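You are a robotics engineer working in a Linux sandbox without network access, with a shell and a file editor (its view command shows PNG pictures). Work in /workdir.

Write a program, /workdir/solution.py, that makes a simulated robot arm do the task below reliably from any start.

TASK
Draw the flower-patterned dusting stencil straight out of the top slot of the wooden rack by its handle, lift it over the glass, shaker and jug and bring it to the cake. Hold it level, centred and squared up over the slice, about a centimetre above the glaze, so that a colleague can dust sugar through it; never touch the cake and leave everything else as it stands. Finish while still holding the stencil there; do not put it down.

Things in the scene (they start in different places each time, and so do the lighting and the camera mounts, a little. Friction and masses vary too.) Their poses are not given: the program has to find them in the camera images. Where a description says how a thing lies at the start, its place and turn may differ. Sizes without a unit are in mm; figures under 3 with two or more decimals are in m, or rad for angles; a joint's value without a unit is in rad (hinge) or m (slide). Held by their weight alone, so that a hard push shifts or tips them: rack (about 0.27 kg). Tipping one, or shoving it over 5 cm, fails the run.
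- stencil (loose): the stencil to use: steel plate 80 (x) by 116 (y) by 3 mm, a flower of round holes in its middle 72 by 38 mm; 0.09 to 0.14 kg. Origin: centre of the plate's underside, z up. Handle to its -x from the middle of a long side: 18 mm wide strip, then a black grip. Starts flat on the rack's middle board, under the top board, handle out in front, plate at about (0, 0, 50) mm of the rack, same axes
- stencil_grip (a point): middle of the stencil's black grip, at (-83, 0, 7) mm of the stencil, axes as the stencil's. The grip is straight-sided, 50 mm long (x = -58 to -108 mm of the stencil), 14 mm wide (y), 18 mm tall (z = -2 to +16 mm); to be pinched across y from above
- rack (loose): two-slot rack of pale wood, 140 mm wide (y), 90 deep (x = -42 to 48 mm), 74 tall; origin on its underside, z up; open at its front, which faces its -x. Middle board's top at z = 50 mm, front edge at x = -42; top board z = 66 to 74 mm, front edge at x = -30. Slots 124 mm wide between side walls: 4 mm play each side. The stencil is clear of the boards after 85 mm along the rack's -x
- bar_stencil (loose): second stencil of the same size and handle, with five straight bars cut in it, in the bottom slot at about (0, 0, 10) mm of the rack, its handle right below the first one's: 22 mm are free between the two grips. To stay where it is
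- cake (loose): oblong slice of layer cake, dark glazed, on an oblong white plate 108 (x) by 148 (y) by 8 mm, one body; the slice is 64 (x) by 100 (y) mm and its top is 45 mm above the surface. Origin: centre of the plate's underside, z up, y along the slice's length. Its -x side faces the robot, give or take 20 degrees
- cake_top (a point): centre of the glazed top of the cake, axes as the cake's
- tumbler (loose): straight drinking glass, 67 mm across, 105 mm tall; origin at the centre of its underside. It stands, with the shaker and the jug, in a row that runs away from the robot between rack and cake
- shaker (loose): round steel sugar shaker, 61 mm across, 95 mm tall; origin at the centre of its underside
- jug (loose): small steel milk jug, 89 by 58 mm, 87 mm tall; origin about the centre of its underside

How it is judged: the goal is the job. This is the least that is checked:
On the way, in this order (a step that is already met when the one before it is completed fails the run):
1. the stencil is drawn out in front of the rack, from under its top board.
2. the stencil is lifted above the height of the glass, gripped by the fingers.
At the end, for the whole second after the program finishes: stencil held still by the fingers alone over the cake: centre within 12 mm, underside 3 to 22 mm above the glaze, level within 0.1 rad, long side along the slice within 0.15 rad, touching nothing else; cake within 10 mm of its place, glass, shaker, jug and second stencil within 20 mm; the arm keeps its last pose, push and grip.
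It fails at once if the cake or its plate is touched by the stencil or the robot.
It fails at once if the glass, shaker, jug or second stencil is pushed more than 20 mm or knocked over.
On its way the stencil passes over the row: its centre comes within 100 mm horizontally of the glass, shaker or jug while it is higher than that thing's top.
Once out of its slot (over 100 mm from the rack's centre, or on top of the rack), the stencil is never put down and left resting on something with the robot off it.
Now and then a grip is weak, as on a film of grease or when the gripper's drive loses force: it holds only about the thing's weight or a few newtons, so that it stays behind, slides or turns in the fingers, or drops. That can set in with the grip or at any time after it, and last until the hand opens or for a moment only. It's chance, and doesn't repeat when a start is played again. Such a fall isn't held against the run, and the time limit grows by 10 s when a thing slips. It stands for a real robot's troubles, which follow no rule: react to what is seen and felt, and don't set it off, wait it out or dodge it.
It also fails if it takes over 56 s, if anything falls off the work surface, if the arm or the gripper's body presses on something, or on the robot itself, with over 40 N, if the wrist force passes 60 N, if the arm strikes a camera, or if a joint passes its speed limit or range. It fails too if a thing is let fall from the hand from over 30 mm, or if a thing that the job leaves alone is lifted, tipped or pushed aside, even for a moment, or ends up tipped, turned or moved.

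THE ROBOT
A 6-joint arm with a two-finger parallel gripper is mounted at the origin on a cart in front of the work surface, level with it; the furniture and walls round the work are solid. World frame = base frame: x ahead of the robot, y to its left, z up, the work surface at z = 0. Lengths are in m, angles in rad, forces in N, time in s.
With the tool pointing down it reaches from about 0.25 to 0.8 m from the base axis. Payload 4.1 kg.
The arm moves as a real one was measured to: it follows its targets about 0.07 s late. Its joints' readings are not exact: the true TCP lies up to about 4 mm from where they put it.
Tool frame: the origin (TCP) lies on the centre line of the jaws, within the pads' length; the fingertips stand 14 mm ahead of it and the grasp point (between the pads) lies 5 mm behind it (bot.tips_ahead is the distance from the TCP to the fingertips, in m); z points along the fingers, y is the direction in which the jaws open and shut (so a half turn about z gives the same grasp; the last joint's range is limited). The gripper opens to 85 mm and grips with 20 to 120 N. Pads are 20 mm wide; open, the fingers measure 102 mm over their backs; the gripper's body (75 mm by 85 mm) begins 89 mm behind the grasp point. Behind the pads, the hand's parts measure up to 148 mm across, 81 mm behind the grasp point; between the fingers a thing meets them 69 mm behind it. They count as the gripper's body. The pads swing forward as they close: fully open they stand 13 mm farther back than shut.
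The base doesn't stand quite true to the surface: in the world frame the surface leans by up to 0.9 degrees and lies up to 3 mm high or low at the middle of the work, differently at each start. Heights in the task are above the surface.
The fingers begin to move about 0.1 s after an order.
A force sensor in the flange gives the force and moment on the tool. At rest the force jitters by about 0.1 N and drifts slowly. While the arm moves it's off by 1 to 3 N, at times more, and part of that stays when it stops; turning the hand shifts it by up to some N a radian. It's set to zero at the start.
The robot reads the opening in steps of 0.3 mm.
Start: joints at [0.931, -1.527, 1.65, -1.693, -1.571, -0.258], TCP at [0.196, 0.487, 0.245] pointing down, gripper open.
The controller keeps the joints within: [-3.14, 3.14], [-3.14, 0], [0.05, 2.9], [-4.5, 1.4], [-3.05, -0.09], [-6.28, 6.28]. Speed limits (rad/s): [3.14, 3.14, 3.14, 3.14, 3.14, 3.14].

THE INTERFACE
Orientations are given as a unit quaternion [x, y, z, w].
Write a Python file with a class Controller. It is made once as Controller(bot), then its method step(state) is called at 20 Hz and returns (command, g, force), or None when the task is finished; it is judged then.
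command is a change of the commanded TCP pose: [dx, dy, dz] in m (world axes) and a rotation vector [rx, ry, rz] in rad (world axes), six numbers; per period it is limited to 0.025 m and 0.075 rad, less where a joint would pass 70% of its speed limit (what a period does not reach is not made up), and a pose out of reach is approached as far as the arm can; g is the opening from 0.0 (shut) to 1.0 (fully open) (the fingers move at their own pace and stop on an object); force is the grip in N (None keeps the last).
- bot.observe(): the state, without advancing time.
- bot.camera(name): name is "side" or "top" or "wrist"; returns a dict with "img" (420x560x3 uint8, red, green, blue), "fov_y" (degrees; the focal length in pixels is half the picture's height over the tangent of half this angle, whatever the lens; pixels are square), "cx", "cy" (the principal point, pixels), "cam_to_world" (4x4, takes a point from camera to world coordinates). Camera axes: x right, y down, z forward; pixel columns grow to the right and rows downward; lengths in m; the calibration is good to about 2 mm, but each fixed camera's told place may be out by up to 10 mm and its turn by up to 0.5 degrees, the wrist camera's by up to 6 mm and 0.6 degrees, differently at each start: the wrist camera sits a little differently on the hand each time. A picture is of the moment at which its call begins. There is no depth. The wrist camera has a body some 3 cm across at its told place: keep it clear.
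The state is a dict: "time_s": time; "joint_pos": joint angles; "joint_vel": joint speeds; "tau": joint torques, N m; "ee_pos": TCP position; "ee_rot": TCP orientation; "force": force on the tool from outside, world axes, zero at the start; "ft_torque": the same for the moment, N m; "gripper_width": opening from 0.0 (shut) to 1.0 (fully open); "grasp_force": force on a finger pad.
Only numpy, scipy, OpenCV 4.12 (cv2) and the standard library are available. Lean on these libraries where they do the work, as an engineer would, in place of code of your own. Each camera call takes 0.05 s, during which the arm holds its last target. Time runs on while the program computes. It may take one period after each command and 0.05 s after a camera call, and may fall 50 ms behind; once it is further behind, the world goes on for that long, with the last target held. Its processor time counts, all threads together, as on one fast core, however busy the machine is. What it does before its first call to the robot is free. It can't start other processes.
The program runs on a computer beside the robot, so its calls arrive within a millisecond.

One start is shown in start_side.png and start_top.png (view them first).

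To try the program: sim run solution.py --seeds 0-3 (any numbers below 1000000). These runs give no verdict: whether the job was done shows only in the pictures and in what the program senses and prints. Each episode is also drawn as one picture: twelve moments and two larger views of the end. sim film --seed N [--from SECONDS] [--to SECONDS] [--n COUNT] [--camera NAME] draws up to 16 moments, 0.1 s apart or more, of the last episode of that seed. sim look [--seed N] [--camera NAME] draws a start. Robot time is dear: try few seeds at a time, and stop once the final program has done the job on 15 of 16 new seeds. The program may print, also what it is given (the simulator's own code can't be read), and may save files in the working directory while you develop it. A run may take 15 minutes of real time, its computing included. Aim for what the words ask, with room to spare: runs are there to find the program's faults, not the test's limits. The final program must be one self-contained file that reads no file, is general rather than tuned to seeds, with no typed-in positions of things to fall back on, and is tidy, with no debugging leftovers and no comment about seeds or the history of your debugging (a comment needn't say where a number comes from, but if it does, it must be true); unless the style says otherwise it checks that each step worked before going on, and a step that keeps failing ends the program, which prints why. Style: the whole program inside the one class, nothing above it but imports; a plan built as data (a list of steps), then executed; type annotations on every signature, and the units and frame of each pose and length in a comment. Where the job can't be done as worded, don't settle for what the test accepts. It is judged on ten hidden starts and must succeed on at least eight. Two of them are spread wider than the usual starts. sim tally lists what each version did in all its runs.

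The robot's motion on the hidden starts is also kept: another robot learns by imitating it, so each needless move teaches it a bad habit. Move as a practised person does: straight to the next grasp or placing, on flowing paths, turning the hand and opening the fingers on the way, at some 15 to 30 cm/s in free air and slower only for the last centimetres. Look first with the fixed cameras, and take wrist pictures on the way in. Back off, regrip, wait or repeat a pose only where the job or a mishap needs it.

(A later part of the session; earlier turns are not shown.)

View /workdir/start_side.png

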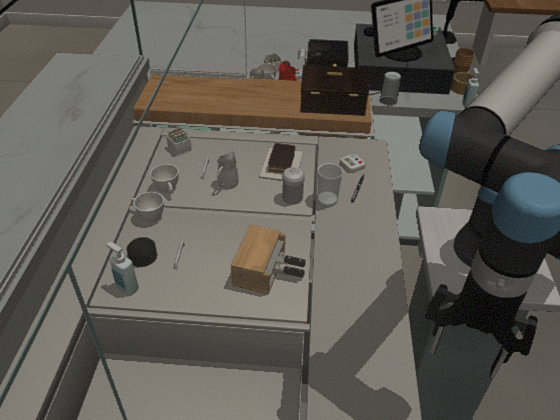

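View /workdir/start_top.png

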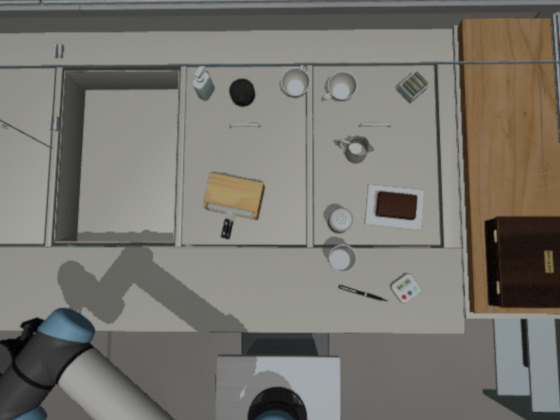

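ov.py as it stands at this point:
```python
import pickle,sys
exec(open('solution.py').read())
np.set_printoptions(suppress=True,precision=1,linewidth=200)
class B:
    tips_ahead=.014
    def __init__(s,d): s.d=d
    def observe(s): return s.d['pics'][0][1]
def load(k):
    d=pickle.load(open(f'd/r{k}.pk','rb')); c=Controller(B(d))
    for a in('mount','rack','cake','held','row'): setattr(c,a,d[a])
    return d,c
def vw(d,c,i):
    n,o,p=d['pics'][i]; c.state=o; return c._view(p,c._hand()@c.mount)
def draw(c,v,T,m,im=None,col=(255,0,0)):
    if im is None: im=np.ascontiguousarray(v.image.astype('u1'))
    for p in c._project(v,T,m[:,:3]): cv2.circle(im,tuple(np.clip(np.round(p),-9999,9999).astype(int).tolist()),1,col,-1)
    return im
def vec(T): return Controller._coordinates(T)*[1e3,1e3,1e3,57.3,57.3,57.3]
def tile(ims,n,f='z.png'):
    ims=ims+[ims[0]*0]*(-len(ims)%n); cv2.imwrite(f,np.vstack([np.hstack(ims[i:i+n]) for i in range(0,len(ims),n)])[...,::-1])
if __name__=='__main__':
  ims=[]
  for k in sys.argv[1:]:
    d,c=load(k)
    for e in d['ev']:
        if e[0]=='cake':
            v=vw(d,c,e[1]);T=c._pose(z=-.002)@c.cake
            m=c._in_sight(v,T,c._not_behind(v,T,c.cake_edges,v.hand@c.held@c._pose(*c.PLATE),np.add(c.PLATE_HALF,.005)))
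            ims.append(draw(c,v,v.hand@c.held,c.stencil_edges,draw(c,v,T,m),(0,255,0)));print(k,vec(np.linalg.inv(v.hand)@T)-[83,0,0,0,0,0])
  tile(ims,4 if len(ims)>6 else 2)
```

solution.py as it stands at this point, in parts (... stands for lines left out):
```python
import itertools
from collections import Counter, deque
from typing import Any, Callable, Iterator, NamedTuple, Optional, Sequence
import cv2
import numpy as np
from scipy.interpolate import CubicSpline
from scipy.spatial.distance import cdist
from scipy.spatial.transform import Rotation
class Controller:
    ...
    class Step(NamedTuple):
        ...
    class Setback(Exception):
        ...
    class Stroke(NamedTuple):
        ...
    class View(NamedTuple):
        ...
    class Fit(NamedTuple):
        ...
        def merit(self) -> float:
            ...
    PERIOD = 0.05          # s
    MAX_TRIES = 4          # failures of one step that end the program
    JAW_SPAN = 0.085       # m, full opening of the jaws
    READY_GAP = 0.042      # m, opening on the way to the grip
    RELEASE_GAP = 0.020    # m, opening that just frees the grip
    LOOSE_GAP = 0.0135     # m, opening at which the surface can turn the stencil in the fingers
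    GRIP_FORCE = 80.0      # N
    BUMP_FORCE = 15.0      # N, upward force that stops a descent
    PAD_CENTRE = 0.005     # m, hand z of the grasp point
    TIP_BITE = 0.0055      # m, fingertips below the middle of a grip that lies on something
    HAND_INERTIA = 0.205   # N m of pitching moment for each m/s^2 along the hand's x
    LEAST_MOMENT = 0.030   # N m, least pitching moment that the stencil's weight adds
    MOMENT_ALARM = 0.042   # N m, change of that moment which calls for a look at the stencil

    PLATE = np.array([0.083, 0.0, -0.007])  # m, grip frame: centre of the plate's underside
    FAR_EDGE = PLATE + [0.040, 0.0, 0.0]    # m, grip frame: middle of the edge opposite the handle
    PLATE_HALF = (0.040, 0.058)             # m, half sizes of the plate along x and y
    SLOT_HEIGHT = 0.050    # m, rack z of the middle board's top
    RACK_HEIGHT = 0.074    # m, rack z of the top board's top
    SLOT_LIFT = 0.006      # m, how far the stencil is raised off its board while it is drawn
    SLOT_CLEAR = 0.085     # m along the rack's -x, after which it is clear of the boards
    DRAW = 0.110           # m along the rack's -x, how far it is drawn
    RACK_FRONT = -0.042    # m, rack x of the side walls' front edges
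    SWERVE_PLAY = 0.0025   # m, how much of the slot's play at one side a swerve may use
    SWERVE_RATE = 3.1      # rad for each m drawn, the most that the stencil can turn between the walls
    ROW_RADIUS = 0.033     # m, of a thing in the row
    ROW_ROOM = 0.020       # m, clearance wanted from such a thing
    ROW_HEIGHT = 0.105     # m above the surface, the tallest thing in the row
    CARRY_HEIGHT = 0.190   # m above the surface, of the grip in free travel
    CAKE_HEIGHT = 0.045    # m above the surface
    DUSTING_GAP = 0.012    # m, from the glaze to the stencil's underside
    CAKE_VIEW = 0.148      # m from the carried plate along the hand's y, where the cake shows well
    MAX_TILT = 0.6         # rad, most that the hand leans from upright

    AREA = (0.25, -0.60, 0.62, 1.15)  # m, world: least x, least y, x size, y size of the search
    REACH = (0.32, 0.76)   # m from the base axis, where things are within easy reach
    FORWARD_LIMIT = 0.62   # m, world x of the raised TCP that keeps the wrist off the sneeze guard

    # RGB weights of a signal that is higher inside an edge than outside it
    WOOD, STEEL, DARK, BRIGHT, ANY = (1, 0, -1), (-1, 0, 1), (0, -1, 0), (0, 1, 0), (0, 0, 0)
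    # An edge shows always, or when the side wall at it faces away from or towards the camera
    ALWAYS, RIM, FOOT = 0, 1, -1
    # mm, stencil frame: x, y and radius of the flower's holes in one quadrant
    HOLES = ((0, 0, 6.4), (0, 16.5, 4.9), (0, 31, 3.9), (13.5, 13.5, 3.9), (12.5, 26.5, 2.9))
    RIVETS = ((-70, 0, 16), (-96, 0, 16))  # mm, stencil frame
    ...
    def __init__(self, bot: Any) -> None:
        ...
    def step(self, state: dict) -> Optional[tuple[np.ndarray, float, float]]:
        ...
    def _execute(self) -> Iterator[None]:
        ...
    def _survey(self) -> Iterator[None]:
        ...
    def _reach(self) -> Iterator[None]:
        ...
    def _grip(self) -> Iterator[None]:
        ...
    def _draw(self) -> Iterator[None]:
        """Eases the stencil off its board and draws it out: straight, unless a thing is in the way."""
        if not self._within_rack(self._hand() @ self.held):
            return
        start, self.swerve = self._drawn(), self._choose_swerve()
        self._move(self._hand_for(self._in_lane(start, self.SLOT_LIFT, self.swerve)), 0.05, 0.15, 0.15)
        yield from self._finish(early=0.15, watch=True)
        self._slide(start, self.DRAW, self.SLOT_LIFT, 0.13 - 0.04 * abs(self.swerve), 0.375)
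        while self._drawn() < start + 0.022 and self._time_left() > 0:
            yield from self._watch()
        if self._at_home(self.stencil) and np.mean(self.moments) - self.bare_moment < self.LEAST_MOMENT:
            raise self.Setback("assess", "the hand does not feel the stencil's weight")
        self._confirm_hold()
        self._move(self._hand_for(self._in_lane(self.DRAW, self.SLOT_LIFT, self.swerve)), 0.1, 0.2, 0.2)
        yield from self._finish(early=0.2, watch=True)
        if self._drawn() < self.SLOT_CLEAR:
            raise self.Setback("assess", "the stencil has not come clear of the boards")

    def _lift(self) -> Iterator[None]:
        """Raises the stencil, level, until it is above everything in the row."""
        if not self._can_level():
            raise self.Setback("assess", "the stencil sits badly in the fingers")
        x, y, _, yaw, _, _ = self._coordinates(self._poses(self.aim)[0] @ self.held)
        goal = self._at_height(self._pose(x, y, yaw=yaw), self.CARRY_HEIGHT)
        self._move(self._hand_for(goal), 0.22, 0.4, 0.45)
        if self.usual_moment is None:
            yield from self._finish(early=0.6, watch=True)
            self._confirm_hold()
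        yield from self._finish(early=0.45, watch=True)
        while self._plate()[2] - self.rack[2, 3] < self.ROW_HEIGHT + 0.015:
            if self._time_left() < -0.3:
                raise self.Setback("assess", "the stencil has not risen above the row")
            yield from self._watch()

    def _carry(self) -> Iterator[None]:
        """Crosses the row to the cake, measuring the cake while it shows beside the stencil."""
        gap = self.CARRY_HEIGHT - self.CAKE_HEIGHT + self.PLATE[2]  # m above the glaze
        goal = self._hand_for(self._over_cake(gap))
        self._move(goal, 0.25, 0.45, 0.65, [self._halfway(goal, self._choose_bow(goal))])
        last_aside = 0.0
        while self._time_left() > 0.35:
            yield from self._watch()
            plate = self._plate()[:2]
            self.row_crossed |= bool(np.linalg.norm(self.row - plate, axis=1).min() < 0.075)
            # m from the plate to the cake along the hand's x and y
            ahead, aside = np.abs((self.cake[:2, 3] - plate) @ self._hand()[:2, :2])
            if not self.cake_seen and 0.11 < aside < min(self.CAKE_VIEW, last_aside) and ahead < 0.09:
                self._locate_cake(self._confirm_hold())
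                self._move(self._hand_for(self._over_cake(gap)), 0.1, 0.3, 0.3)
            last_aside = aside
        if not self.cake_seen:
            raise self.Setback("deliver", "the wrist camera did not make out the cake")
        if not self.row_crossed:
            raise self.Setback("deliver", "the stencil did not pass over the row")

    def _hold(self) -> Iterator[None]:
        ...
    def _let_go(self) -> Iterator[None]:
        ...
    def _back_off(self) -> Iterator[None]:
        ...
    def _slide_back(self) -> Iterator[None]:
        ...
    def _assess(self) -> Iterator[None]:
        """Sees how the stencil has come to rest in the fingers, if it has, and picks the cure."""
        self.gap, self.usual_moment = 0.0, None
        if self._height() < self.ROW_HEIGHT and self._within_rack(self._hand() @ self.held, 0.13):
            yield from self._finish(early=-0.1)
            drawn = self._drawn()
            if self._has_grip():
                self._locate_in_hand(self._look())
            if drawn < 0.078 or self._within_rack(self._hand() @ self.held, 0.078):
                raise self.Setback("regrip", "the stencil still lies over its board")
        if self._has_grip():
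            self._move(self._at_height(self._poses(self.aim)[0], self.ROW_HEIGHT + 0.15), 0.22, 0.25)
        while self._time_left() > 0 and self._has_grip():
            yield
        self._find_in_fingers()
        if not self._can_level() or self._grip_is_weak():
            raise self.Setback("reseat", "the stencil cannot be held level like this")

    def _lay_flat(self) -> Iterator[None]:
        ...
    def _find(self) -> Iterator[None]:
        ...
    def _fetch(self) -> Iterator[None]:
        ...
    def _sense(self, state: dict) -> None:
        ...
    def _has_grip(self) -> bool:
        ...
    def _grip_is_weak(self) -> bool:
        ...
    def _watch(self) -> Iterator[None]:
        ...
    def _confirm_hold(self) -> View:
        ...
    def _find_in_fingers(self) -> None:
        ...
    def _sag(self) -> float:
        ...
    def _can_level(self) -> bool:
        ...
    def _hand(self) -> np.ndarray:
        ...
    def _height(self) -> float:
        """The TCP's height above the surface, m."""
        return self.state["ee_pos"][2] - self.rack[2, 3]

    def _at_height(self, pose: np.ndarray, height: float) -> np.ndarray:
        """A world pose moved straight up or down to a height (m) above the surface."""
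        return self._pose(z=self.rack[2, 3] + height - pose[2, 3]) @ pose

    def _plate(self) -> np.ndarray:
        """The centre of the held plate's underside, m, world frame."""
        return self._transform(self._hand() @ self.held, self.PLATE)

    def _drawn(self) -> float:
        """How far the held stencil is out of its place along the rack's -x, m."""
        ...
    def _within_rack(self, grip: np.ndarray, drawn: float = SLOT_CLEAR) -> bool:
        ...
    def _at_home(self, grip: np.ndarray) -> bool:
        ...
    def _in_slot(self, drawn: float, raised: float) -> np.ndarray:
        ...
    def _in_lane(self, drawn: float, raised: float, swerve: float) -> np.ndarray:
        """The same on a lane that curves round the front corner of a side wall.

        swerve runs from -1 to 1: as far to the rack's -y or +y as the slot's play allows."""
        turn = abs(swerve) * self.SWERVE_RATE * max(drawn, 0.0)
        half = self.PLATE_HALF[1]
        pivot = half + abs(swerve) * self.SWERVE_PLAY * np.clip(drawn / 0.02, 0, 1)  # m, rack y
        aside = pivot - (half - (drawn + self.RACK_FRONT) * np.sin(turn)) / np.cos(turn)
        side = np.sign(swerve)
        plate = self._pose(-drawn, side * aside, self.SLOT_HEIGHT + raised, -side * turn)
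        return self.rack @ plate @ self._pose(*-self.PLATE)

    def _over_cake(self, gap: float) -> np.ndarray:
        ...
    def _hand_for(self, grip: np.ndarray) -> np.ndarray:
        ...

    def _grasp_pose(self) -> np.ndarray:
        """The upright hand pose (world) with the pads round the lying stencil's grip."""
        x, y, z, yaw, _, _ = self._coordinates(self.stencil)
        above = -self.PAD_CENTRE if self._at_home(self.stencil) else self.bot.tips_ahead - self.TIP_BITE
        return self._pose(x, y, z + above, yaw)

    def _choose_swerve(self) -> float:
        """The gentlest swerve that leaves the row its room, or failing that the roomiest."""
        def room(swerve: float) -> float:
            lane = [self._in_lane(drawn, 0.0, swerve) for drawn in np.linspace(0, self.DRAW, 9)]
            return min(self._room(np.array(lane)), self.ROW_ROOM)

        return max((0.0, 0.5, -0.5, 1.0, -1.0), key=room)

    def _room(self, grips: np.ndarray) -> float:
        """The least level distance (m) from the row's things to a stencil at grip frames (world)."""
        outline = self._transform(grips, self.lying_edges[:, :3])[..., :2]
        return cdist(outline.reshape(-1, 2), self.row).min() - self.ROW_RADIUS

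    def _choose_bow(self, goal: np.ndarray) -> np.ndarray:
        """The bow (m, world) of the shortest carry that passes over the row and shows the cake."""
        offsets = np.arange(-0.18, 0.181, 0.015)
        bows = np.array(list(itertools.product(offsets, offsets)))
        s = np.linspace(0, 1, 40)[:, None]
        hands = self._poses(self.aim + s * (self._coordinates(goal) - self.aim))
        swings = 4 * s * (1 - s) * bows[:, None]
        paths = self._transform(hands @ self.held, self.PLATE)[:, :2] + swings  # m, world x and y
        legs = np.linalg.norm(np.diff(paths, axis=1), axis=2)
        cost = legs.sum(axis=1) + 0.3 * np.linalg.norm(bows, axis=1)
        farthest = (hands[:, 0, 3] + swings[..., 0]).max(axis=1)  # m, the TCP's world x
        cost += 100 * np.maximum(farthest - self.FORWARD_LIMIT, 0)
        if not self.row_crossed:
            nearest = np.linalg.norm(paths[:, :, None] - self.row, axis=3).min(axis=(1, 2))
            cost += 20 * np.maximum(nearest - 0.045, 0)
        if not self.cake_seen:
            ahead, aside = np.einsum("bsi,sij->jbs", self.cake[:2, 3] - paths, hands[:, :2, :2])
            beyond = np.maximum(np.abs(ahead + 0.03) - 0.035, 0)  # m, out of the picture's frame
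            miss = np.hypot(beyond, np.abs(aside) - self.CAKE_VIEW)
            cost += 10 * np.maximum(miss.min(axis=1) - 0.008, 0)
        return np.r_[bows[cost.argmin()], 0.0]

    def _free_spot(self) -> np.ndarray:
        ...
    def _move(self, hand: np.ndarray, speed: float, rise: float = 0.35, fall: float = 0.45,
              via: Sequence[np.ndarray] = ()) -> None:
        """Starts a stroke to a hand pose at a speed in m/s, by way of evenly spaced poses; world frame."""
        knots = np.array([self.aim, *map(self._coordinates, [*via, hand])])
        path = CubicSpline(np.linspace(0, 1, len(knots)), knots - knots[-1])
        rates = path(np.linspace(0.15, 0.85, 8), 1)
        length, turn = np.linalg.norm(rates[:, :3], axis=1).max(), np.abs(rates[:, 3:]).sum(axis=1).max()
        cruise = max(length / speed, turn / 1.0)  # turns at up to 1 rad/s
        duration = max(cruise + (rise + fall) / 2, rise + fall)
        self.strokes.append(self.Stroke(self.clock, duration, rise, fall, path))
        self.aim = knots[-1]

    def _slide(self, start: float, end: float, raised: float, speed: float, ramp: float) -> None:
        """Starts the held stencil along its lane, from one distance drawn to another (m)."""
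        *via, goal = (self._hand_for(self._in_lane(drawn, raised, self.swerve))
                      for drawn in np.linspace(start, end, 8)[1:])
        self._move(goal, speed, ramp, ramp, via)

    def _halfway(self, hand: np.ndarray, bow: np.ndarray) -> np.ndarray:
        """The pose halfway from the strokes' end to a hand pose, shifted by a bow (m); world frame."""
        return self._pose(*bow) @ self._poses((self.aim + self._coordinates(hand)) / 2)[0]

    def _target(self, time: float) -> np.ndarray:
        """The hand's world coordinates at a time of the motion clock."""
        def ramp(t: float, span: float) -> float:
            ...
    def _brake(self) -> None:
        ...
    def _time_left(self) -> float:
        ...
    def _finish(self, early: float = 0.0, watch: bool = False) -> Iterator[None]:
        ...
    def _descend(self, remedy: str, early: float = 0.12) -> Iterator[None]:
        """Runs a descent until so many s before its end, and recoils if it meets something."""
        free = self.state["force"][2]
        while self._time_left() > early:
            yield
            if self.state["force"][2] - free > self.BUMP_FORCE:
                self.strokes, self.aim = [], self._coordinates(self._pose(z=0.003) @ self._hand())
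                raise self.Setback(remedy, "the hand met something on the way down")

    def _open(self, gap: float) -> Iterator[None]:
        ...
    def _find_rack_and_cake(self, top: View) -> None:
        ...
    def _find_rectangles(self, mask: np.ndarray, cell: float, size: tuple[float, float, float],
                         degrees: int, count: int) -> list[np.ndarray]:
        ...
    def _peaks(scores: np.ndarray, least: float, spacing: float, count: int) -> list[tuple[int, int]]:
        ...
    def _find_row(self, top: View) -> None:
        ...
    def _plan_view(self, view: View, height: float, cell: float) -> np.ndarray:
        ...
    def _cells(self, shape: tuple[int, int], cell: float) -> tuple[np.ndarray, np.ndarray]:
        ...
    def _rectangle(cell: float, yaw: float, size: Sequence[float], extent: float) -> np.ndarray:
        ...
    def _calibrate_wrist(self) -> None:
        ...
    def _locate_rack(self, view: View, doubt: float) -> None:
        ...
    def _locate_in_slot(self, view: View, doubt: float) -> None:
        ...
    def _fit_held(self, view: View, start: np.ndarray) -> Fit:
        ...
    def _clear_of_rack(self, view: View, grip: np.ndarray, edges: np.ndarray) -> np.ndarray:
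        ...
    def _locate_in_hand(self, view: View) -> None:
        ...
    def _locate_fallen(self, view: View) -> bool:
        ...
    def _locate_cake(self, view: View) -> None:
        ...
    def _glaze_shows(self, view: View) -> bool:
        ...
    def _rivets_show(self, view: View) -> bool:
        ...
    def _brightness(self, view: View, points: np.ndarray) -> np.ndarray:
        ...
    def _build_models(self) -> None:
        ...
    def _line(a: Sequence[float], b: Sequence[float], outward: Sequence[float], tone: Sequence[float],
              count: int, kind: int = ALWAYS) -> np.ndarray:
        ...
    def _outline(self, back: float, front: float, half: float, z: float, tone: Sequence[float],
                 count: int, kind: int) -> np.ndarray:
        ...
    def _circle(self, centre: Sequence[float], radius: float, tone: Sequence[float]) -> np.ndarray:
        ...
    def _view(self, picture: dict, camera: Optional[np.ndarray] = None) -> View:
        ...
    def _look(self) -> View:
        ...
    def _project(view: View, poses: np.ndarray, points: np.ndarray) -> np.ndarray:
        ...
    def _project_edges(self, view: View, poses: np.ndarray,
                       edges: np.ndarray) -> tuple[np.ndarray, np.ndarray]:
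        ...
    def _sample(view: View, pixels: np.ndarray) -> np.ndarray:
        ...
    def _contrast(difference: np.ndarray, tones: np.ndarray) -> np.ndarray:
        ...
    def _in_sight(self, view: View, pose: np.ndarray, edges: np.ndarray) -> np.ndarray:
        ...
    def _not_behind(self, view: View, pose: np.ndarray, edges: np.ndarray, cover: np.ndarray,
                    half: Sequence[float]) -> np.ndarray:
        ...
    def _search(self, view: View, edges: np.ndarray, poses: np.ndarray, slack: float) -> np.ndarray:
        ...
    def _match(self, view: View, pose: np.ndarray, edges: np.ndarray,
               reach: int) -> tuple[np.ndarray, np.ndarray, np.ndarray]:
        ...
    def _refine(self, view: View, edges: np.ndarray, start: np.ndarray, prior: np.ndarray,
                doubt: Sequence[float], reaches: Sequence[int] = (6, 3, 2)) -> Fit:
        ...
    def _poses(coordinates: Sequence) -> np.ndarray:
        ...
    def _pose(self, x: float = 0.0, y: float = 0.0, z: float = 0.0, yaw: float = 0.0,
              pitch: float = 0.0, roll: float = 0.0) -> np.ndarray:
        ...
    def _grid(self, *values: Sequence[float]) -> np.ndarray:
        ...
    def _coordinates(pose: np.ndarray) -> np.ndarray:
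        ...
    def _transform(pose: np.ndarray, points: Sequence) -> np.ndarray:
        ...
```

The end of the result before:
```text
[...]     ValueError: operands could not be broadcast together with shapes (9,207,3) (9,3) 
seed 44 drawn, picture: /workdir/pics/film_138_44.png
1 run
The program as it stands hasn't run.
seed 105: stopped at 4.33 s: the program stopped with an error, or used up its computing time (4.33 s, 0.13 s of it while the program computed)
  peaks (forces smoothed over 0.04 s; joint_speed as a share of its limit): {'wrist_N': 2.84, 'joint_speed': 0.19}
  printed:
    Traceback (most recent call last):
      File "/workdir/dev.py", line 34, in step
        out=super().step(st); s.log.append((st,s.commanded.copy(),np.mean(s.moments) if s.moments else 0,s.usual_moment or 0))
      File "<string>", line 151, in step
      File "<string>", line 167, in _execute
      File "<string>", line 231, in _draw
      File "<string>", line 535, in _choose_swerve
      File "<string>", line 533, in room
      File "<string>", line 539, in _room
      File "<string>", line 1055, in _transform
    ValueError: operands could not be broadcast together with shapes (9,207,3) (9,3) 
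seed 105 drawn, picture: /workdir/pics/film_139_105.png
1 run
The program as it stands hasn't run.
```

```bash
cd /workdir && cat > e2.py <<'EOF'
exec(open('ed.py').read())
meth('_choose_swerve','''
    def _choose_swerve(self) -> float:
        """The gentlest swerve that leaves the row its room, or failing that the roomiest."""
        def room(swerve: float) -> float:
            lane = (self._in_lane(drawn, 0.0, swerve) for drawn in np.linspace(0, self.DRAW, 9))
            return min(self.ROW_ROOM, *map(self._room, lane))

        return max((0.0, 0.5, -0.5, 1.0, -1.0), key=room)
''')
meth('_room','''
    def _room(self, grip: np.ndarray) -> float:
        """The level clearance (m) of the row from the fingers and a stencil's grip frame (world)."""
        outline = self._transform(grip, np.vstack([self.lying_edges[:, :3], self.FINGERS]))
        return cdist(outline[:, :2], self.row).min() - self.ROW_RADIUS
''')
rep('''    PLATE_HALF = ''','''    FINGERS = ((-0.01, -0.028, 0.0), (-0.01, 0.028, 0.0))  # m, grip frame: the fingers' rear corners
    PLATE_HALF = ''')
rep('''        gap = self.CARRY_HEIGHT - self.CAKE_HEIGHT + self.PLATE[2]  # m above the glaze
''','''        half_turn = self._pose(yaw=np.pi)
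        place = self._over_cake(0.0)
        turned = place @ self._pose(*self.PLATE) @ half_turn @ self._pose(*-self.PLATE)
        if self._room(place) < 0 < self._room(turned):
            print("A thing stands where the handle belongs: holding the stencil from the other side.")
            self.cake, place = self.cake @ half_turn, turned
        height = self.CARRY_HEIGHT if place[0, 3] < self.FORWARD_LIMIT else self.GUARD_HEIGHT
        gap = height - self.CAKE_HEIGHT + self.PLATE[2]  # m above the glaze
''')
rep('''keeps the wrist off the sneeze guard
''','''keeps the wrist off the sneeze guard
    GUARD_HEIGHT = 0.150   # m above the surface, of the grip when the wrist is under that guard
''')
rep("knots = np.array([self.aim, *map(self._coordinates, [*via, hand])])","knots = self._from_aim(*via, hand)")
rep("self._poses((self.aim + self._coordinates(hand)) / 2)[0]","self._poses(self._from_aim(hand).mean(axis=0))[0]")
rep("hands = self._poses(self.aim + s * (self._coordinates(goal) - self.aim))","hands = self._poses(np.linspace(*self._from_aim(goal), len(s)))")
rep("np.maximum(farthest - self.FORWARD_LIMIT, 0)","np.maximum(farthest - max(self.FORWARD_LIMIT, goal[0, 3]), 0)")
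rep('''    def _halfway(''','''    def _from_aim(self, *hands: np.ndarray) -> np.ndarray:
        """World coordinates of the strokes' end and of some hand poses, turning the short way round."""
        knots = np.array([self.aim, *map(self._coordinates, hands)])
        knots[:, 3] = np.unwrap(knots[:, 3])
        return knots

    def _halfway(''')
rep("self.strokes, self.aim = [], self._coordinates(self._pose(z=0.003) @ self._hand())","self.strokes, self.aim = [], self._from_aim(self._pose(z=0.003) @ self._hand())[1]")
save()
EOF
python e2.py && python - <<'EOF'
from ov import *
import glob,time
for f in sorted(glob.glob('d/s*.pkl')+glob.glob('d/r*.pk')):
    d=pickle.load(open(f,'rb'))
    if 'pics' not in d: d={'pics':[(0,d['state'],d['wrist']),(0,0,d['top'])]}
    c=Controller(B(d));v=c._view(d['pics'][1][2]);c._find_rack_and_cake(v);c._find_row(v)
    t=time.process_time();s=c._choose_swerve();t=time.process_time()-t
    r=c._room(c._over_cake(0))
    if s or r<0.03: print(f,s,round(r*1e3),round(t,3),len(c.row))
EOF
for s in 44 105 21; do sim run dev.py --seeds $s; sim tally | tail -2; done
```

```text
d/r35565.pk -1.0 215 0.003 3
d/r35964.pk 1.0 84 0.003 3
d/r36385.pk 1.0 88 0.003 3
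d/s319987.pkl 0.0 24 0.003 2
d/s321953.pkl -0.5 39 0.003 3
d/s330728.pkl 0.0 10 0.003 3
d/s357439.pkl 0.5 67 0.003 3
d/s365350.pkl 1.0 84 0.003 3
d/s384797.pkl 0.0 -10 0.003 3
d/s6.pkl -1.0 215 0.003 3
seed 44: ran (11.82 s, 0.12 s of it while the program computed)
  peaks (forces smoothed over 0.04 s; joint_speed as a share of its limit): {'wrist_N': 3.07, 'joint_speed': 0.22}
  printed:
    t=5.17 pic4 hold [ 1.2  7.1 -0.3] 65 0.84 d [1.3 0.3 2.7] dM 9.000
    rack [603.7  19.8  -2.1  18.6] row 3 bow [ 60. -15.   0.]
    t=8.12 pic5 hold [ 1.1  7.4 -0. ] 101 0.62 d [-0.2 -0.3 -0.1] dM -0.003
    cake [ 555.3 -343.1    5.3  -24.7   -0.    -0. ] d [-0.4 -2.8  7.4  0.3] 50 0.78
    t=10.53 pic6 hold [1.4 7.8 0.5] 141 0.86 d [ 0.3  0.2 -0.3] dM -0.006
    Holding the stencil over the cake.
    file 35964
seed 44 drawn, picture: /workdir/pics/film_140_44.png
1 run
version 16, dev.py: 3 runs, on seeds 44,105; peak wrist force 3 N, highest fall 0 mm, largest shift of a thing to be left alone 0 mm
The program as it stands hasn't run.
seed 105: ran (11.57 s, 0.12 s of it while the program computed)
  peaks (forces smoothed over 0.04 s; joint_speed as a share of its limit): {'wrist_N': 3.64, 'joint_speed': 0.24}
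  printed:
    t=5.08 pic4 hold [ 0.1  5.6 -0.5] 52 0.63 d [0.3 0.3 1.4] dM 9.000
    rack [655.2  56.7   3.5   0.4] row 3 bow [0. 0. 0.]
    t=8.03 pic5 hold [ 0.2  5.8 -0.6] 106 0.65 d [ 0.1 -0.1  0.4] dM -0.012
    cake [ 505.6 -315.7    4.1   -1.1   -0.     0. ] d [  2.4 -12.4   0.6  -1.1] 66 1.0
    t=10.28 pic6 hold [ 0.3  5.7 -0.3] 146 0.89 d [-0.   0.2 -0.6] dM 0.006
    Holding the stencil over the cake.
    file 36535
seed 105 drawn, picture: /workdir/pics/film_141_105.png
1 run
version 16, dev.py: 4 runs, on seeds 44,105; peak wrist force 4 N, highest fall 0 mm, largest shift of a thing to be left alone 0 mm
The program as it stands hasn't run.
seed 21: ran (12.73 s, 0.13 s of it while the program computed)
  peaks (forces smoothed over 0.04 s; joint_speed as a share of its limit): {'wrist_N': 2.78, 'joint_speed': 0.45}
  printed:
    t=4.88 pic4 hold [ 0.3  5.9 -0.4] 60 0.72 d [0.5 0.  1.8] dM 9.000
    A thing stands where the handle belongs: holding the stencil from the other side.
    rack [664.   97.8   0.8 -16.5] row 3 bow [ -30. -165.    0.]
    t=7.63 pic5 hold [0.4 6.7 0.5] 96 0.59 d [-0.   0.  -0.6] dM 0.008
    cake [ 641.2 -233.6    5.2  160.7   -0.     0. ] d [ 1.2 -3.4  4.4  0.7] 72 0.97
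    t=11.43 pic6 hold [0.5 6.4 0.9] 137 0.84 d [-0.1 -0.2 -0.9] dM 0.005
    Holding the stencil over the cake.
    file 38479
seed 21 drawn, picture: /workdir/pics/film_142_21.png
1 run
version 16, dev.py: 5 runs, on seeds 21,44,105; peak wrist force 4 N, highest fall 0 mm, largest shift of a thing to be left alone 0 mm
The program as it stands hasn't run.
```

View /workdir/pics/film_142_21.png

```bash
cd /workdir && sim film --seed 44 --from 4.6 --to 6.6 --n 12 --camera wrist
```

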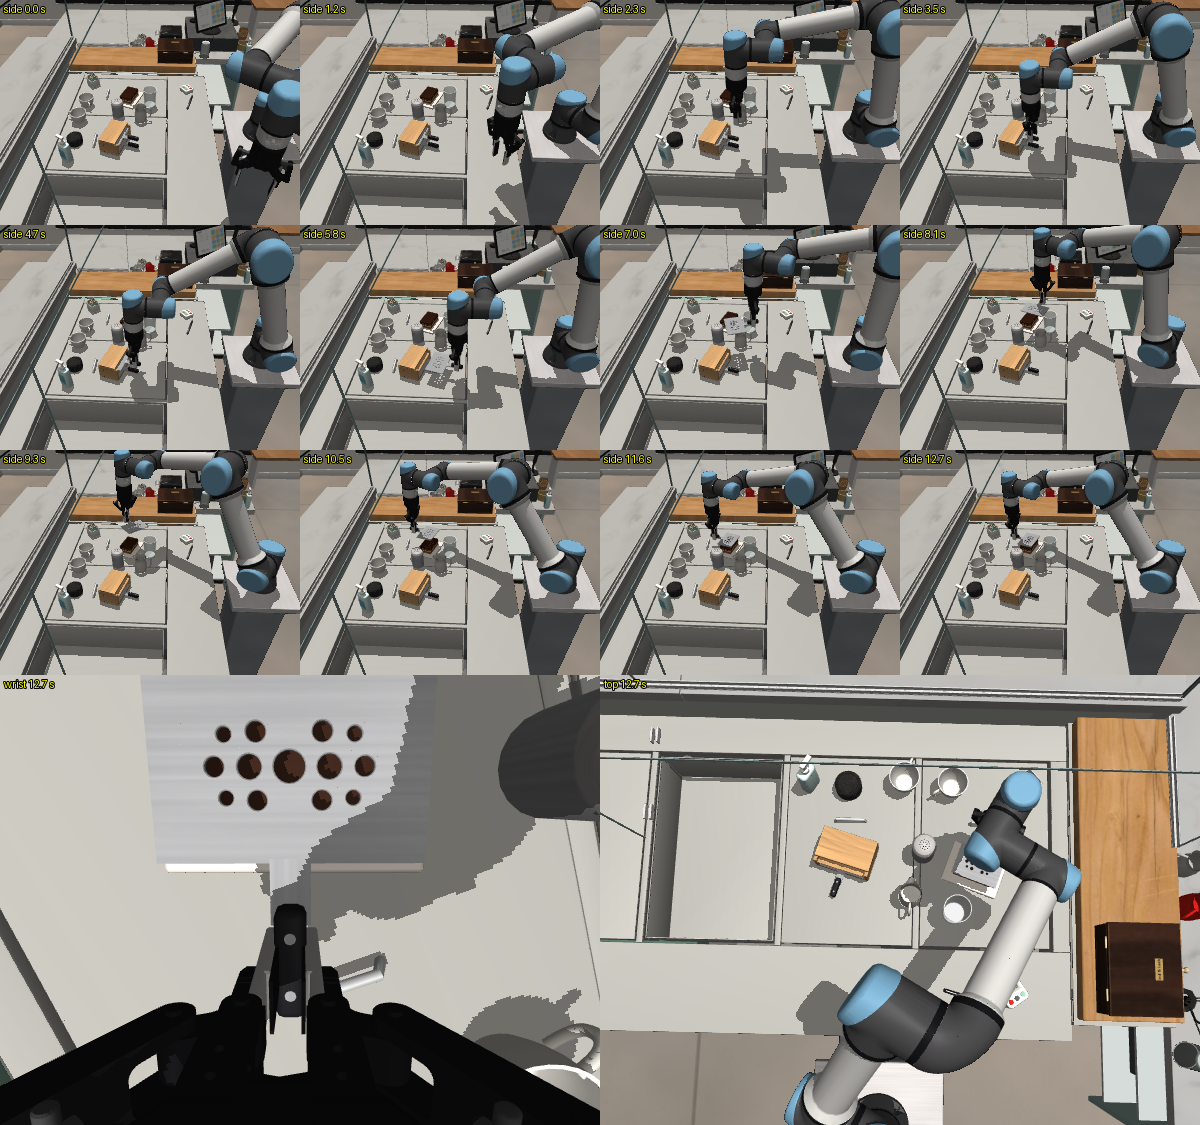

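```text
picture: /workdir/pics/part_7_44.png
```

View /workdir/pics/part_7_44.png

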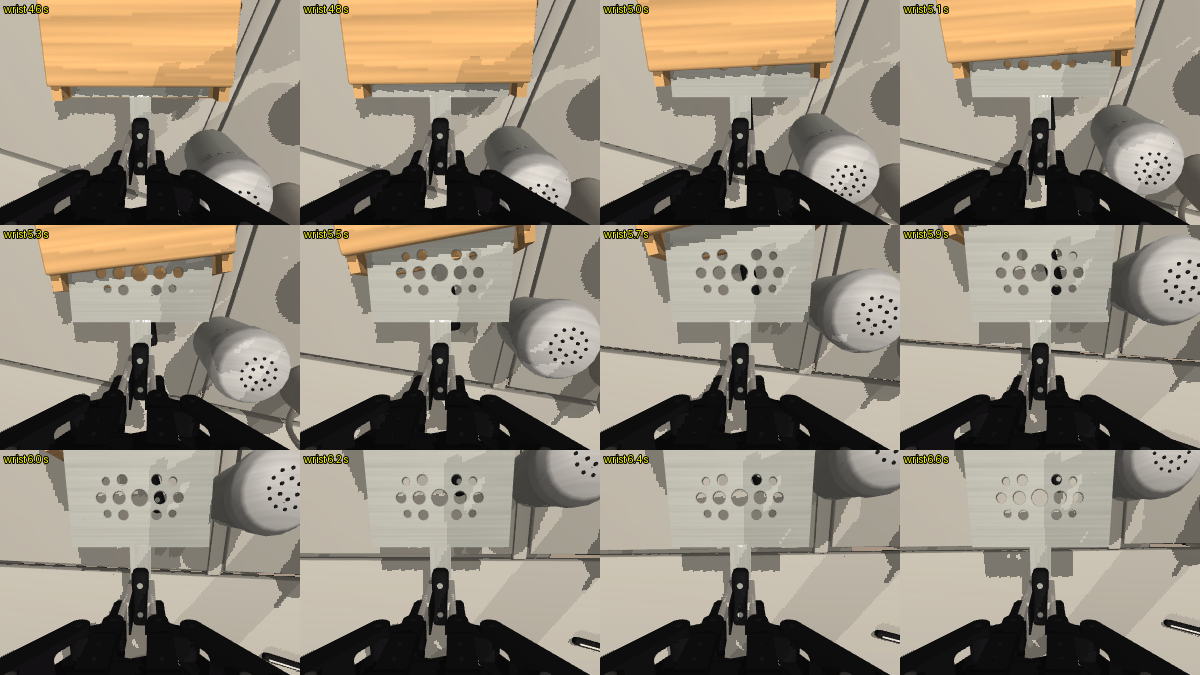

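```bash
cd /workdir && cat > e3.py <<'EOF'
exec(open('ed.py').read())
a=s.index("        half_turn = self._pose(yaw=np.pi)\n"); b=s.index("        self._move(goal, 0.25, 0.45, 0.65")
s=s[:a]+'''        self._choose_side()
        goal = self._hand_for(self._raised(self._over_cake(0.0), self.CARRY_HEIGHT))
'''+s[b:]
rep('''                self._move(self._hand_for(self._over_cake(gap)), 0.1, 0.3, 0.3)
''','''                above = self._at_height(self._over_cake(0.0), (goal @ self.held)[2, 3] - self.rack[2, 3])
                self._move(self._hand_for(above), 0.1, 0.3, 0.3)
''')
rep('''        self._choose_side()
        goal = self._hand_for(self._raised(self._over_cake(0.0), self.CARRY_HEIGHT))
''','''        self._choose_side()
        height = self._headroom(self._over_cake(0.0), self.CARRY_HEIGHT)
        gap = height - self.CAKE_HEIGHT + self.PLATE[2]  # m above the glaze
        goal = self._hand_for(self._over_cake(gap))
''')
rep('''                above = self._at_height(self._over_cake(0.0), (goal @ self.held)[2, 3] - self.rack[2, 3])
                self._move(self._hand_for(above), 0.1, 0.3, 0.3)
''','''                self._move(self._hand_for(self._over_cake(gap)), 0.1, 0.3, 0.3)
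''')
rep('''        goal = self._at_height(self._pose(x, y, yaw=yaw), self.CARRY_HEIGHT)
''','''        level = self._pose(x, y, yaw=yaw)
        goal = self._at_height(level, self._headroom(level, self.CARRY_HEIGHT))
''')
rep('''            self._move(self._at_height(self._poses(self.aim)[0], self.ROW_HEIGHT + 0.15), 0.22, 0.25)
''','''            hand = self._poses(self.aim)[0]
            self._move(self._at_height(hand, self._headroom(hand, self.ROW_HEIGHT + 0.15)), 0.22, 0.25)
''')
rep('''    def _plate(self)''','''    def _headroom(self, pose: np.ndarray, height: float) -> float:
        """As much of a height (m) above the surface as the sneeze guard allows at a world pose."""
        return height if pose[0, 3] < self.FORWARD_LIMIT + 0.01 else min(height, self.GUARD_HEIGHT)

    def _plate(self)''')
rep('''    def _room(self''','''    def _choose_side(self) -> None:
        """Turns the cake's frame about if only its far side has room for the handle and fingers."""
        turned = self.cake @ self._pose(yaw=np.pi)
        near, far = (self._room(cake @ self._pose(*-self.PLATE)) for cake in (self.cake, turned))
        if near < 0.005 < far:
            print("A thing stands where the handle belongs: holding the stencil from the other side.")
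            self.cake = turned

    def _room(self''')
rep('''        """The same on a lane that curves round the front corner of a side wall.

        swerve runs from -1 to 1: as far to the rack's -y or +y as the slot's play allows."""
        turn = abs(swerve) * self.SWERVE_RATE * max(drawn, 0.0)
''','''        """Like _in_slot, on a lane that may curve round the front corner of a side wall.

        swerve is 0 for straight, and -1 or 1 for as far to the rack's -y or +y as the slot allows."""
        turn = abs(swerve) * self.SWERVE_RATE * max(drawn, 0.0)  # rad
''')
rep('''        aside = pivot - (half - (drawn + self.RACK_FRONT) * np.sin(turn)) / np.cos(turn)
''','''        aside = pivot - (half - (drawn + self.RACK_FRONT) * np.sin(turn)) / np.cos(turn)  # m, rack y
''')
rep('''        self._slide(start, self.DRAW, self.SLOT_LIFT, 0.13 - 0.04 * abs(self.swerve), 0.375)
''','''        if self.swerve:
            print("A thing stands close to the way out: curving round it.")
        self._slide(start, self.DRAW, self.SLOT_LIFT, 0.09 if self.swerve else 0.13, 0.375)
''')
save()
EOF
python e3.py && awk 'length>110' solution.py; sed -n 222,290p solution.py; for s in 7 17 112 45; do sim run solution.py --seeds $s; done; sim tally | tail -1
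```

```bash
cd /workdir && cat mkinj.py; tail -40 inj.py
```

```text
            raise self.Setback("fetch", "the fingers did not close on the grip")
        if self._grip_is_weak():
            raise self.Setback("reclose", "the grip is weak")
        self.held = np.linalg.inv(self._hand()) @ self.stencil
        if not self._at_home(self.stencil):
            self._locate_in_hand(self._look())

    def _draw(self) -> Iterator[None]:
        """Eases the stencil off its board and draws it out: straight, unless a thing is in the way."""
        if not self._within_rack(self._hand() @ self.held):
            return
        start, self.swerve = self._drawn(), self._choose_swerve()
        self._move(self._hand_for(self._in_lane(start, self.SLOT_LIFT, self.swerve)), 0.05, 0.15, 0.15)
        yield from self._finish(early=0.15, watch=True)
        if self.swerve:
            print("A thing stands close to the way out: curving round it.")
        self._slide(start, self.DRAW, self.SLOT_LIFT, 0.09 if self.swerve else 0.13, 0.375)
        while self._drawn() < start + 0.022 and self._time_left() > 0:
            yield from self._watch()
        if self._at_home(self.stencil) and np.mean(self.moments) - self.bare_moment < self.LEAST_MOMENT:
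            raise self.Setback("assess", "the hand does not feel the stencil's weight")
        self._confirm_hold()
        self._move(self._hand_for(self._in_lane(self.DRAW, self.SLOT_LIFT, self.swerve)), 0.1, 0.2, 0.2)
        yield from self._finish(early=0.2, watch=True)
        if self._drawn() < self.SLOT_CLEAR:
            raise self.Setback("assess", "the stencil has not come clear of the boards")

    def _lift(self) -> Iterator[None]:
        """Raises the stencil, level, until it is above everything in the row."""
        if not self._can_level():
            raise self.Setback("assess", "the stencil sits badly in the fingers")
        x, y, _, yaw, _, _ = self._coordinates(self._poses(self.aim)[0] @ self.held)
        level = self._pose(x, y, yaw=yaw)
        goal = self._at_height(level, self._headroom(level, self.CARRY_HEIGHT))
        self._move(self._hand_for(goal), 0.22, 0.4, 0.45)
        if self.usual_moment is None:
            yield from self._finish(early=0.6, watch=True)
            self._confirm_hold()
        yield from self._finish(early=0.45, watch=True)
        while self._plate()[2] - self.rack[2, 3] < self.ROW_HEIGHT + 0.015:
            if self._time_left() < -0.3:
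                raise self.Setback("assess", "the stencil has not risen above the row")
            yield from self._watch()

    def _carry(self) -> Iterator[None]:
        """Crosses the row to the cake, measuring the cake while it shows beside the stencil."""
        self._choose_side()
        height = self._headroom(self._over_cake(0.0), self.CARRY_HEIGHT)
        gap = height - self.CAKE_HEIGHT + self.PLATE[2]  # m above the glaze
        goal = self._hand_for(self._over_cake(gap))
        self._move(goal, 0.25, 0.45, 0.65, [self._halfway(goal, self._choose_bow(goal))])
        last_aside = 0.0
        while self._time_left() > 0.35:
            yield from self._watch()
            plate = self._plate()[:2]
            self.row_crossed |= bool(np.linalg.norm(self.row - plate, axis=1).min() < 0.075)
            # m from the plate to the cake along the hand's x and y
            ahead, aside = np.abs((self.cake[:2, 3] - plate) @ self._hand()[:2, :2])
            if not self.cake_seen and 0.11 < aside < min(self.CAKE_VIEW, last_aside) and ahead < 0.09:
                self._locate_cake(self._confirm_hold())
                self._move(self._hand_for(self._over_cake(gap)), 0.1, 0.3, 0.3)
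            last_aside = aside
        if not self.cake_seen:
            raise self.Setback("deliver", "the wrist camera did not make out the cake")
        if not self.row_crossed:
            raise self.Setback("deliver", "the stencil did not pass over the row")

    def _hold(self) -> Iterator[None]:
        """Lowers the stencil to its place and confirms that it is there."""
seed 7: ran (13.22 s, 0.12 s of it while the program computed)
  peaks (forces smoothed over 0.04 s; joint_speed as a share of its limit): {'wrist_N': 2.94, 'joint_speed': 0.23}
  printed:
    A thing stands close to the way out: curving round it.
    Holding the stencil over the cake.
seed 7 drawn, picture: /workdir/pics/film_143_7.png
1 run
seed 17: ran (11.12 s, 0.12 s of it while the program computed)
  peaks (forces smoothed over 0.04 s; joint_speed as a share of its limit): {'wrist_N': 3.65, 'joint_speed': 0.23}
  printed:
    Holding the stencil over the cake.
seed 17 drawn, picture: /workdir/pics/film_144_17.png
1 run
seed 112: ran (12.13 s, 0.13 s of it while the program computed)
  peaks (forces smoothed over 0.04 s; joint_speed as a share of its limit): {'wrist_N': 3.01, 'joint_speed': 0.19}
  printed:
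    Holding the stencil over the cake.
seed 112 drawn, picture: /workdir/pics/film_145_112.png
1 run
seed 45: ran (12.22 s, 0.12 s of it while the program computed)
  peaks (forces smoothed over 0.04 s; joint_speed as a share of its limit): {'wrist_N': 3.93, 'joint_speed': 0.22}
  printed:
    A thing stands close to the way out: curving round it.
    Holding the stencil over the cake.
seed 45 drawn, picture: /workdir/pics/film_146_45.png
1 run
version 17, solution.py as it stands: 4 runs, on seeds 7,17,45,112; peak wrist force 4 N, highest fall 0 mm, largest shift of a thing to be left alone 0 mm
```

```text
import sys
# usage: mkinj.py "kind:phase:delay:dur:width,..." one entry per start, picked by a table of rack y
open('inj.py','w').write('''exec(open('/workdir/dev.py').read())
Dev=Controller
CASES=%r
class Controller(Dev):
    t0=None; done=False; case=None
    def _lift(s):
        s.ph='lift'; yield from super()._lift()
    def _draw(s):
        s.ph='draw'; yield from super()._draw()
    def _carry(s):
        s.ph='carry'; yield from super()._carry()
    ph=''
    def active(s): return s.t0 is not None and not s.done and s.clock>=s.t0
    def step(s,st):
        if s.active() and s.case[4] and st['gripper_width']>.06: st=dict(st,grasp_force=80.)
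        return super().step(st)
    def _look(s):
        v=super()._look()
        if s.active() and s.case[4]: s.state=dict(s.state,grasp_force=80.)
        return v
    def inject(s,out):
        if s.case is None and s.ph:
            s.case=CASES[min(CASES,key=lambda k:np.hypot(k[0]-s.rack[0,3]*1e3,k[1]-s.rack[1,3]*1e3))]; print('CASE',s.case)
        if s.case and s.t0 is None and s.ph==s.case[0]: s.t0=s.clock+s.case[1]
        if s.active():
            if s.clock>s.t0+s.case[2] or s.gap>.015: s.done=True
            else: return out[0],s.case[3]/85,out[2]
        return out
'''%dict(zip([(650,80),(638,-231),(659,104),(634,-287),(654,71),(524,-378),(642,118),(642,-242)],eval(sys.argv[1]))))
exec(open('/workdir/dev.py').read())
Dev=Controller
CASES={(650, 80): ('draw', 0, 99, 13.95, 1), (638, -231): ('draw', 0.1, 0.9, 14.6, 1), (659, 104): ('carry', 0.3, 99, 13.85, 1), (634, -287): ('draw', 0.6, 99, 13.9, 0), (654, 71): ('draw', 0.9, 1.0, 13.95, 1), (524, -378): ('lift', 0.4, 0.6, 13.95, 0), (642, 118): ('carry', 0.5, 0.3, 13.9, 0), (642, -242): ('draw', 0.5, 0.6, 16, 1)}
class Controller(Dev):
    t0=None; done=False; case=None
    def _lift(s):
        s.ph='lift'; yield from super()._lift()
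    def _draw(s):
        s.ph='draw'; yield from super()._draw()
    def _carry(s):
        s.ph='carry'; yield from super()._carry()
    ph=''
    def active(s): return s.t0 is not None and not s.done and s.clock>=s.t0
    def step(s,st):
        if s.active() and s.case[4] and st['gripper_width']>.06: st=dict(st,grasp_force=80.)
        return super().step(st)
    def _look(s):
        v=super()._look()
        if s.active() and s.case[4]: s.state=dict(s.state,grasp_force=80.)
        return v
    def inject(s,out):
        if s.case is None and s.ph:
            s.case=CASES[min(CASES,key=lambda k:np.hypot(k[0]-s.rack[0,3]*1e3,k[1]-s.rack[1,3]*1e3))]; print('CASE',s.case)
        if s.case and s.t0 is None and s.ph==s.case[0]: s.t0=s.clock+s.case[1]
        if s.active():
            if s.clock>s.t0+s.case[2] or s.gap>.015: s.done=True
            else: return out[0],s.case[3]/85,out[2]
        return out
```

```bash
cd /workdir && cat > rw.py <<'EOF'
from ov import *
import glob
tiles=[];seen=[]
for f in sorted(glob.glob('d/s*.pkl')+glob.glob('d/r*.pk')):
    d=pickle.load(open(f,'rb'))
    if 'pics' not in d: d={'pics':[(0,d['state'],d['wrist']),(0,0,d['top'])]}
    c=Controller(B(d));v=c._view(d['pics'][1][2]);c._find_rack_and_cake(v)
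    key=tuple(np.round(c.rack[:2,3]*300))+tuple(np.round(c.cake[:2,3]*300))
    if key in seen: continue
    seen.append(key)
    sc=[]
    pk=c._peaks
    def peaks(s,*a):
        r=pk(s,*a); sc.extend(s[p] for p in r); return r
    c._peaks=peaks; c._find_row(v)
    im=c._plan_view(v,.095,.0025).astype('u1').copy()
    for p,q in zip(c.row,sc):
        u=(round((p[1]+.6)/.0025),round((p[0]-.25)/.0025)); cv2.circle(im,u,13,(255,0,0),1); cv2.putText(im,'%d'%(q*100),(u[0]+14,u[1]),0,.35,(0,0,255))
    y=int(((c.rack[1,3]+c.cake[1,3])/2+.6)/.0025)
    t=im[20:200,y-70:y+70].copy(); cv2.putText(t,f[2:9],(0,10),0,.35,(255,255,0)); tiles.append(t)
tile(tiles,11); print(len(tiles))
EOF
python rw.py
```

View /workdir/z.png

```text
60
```

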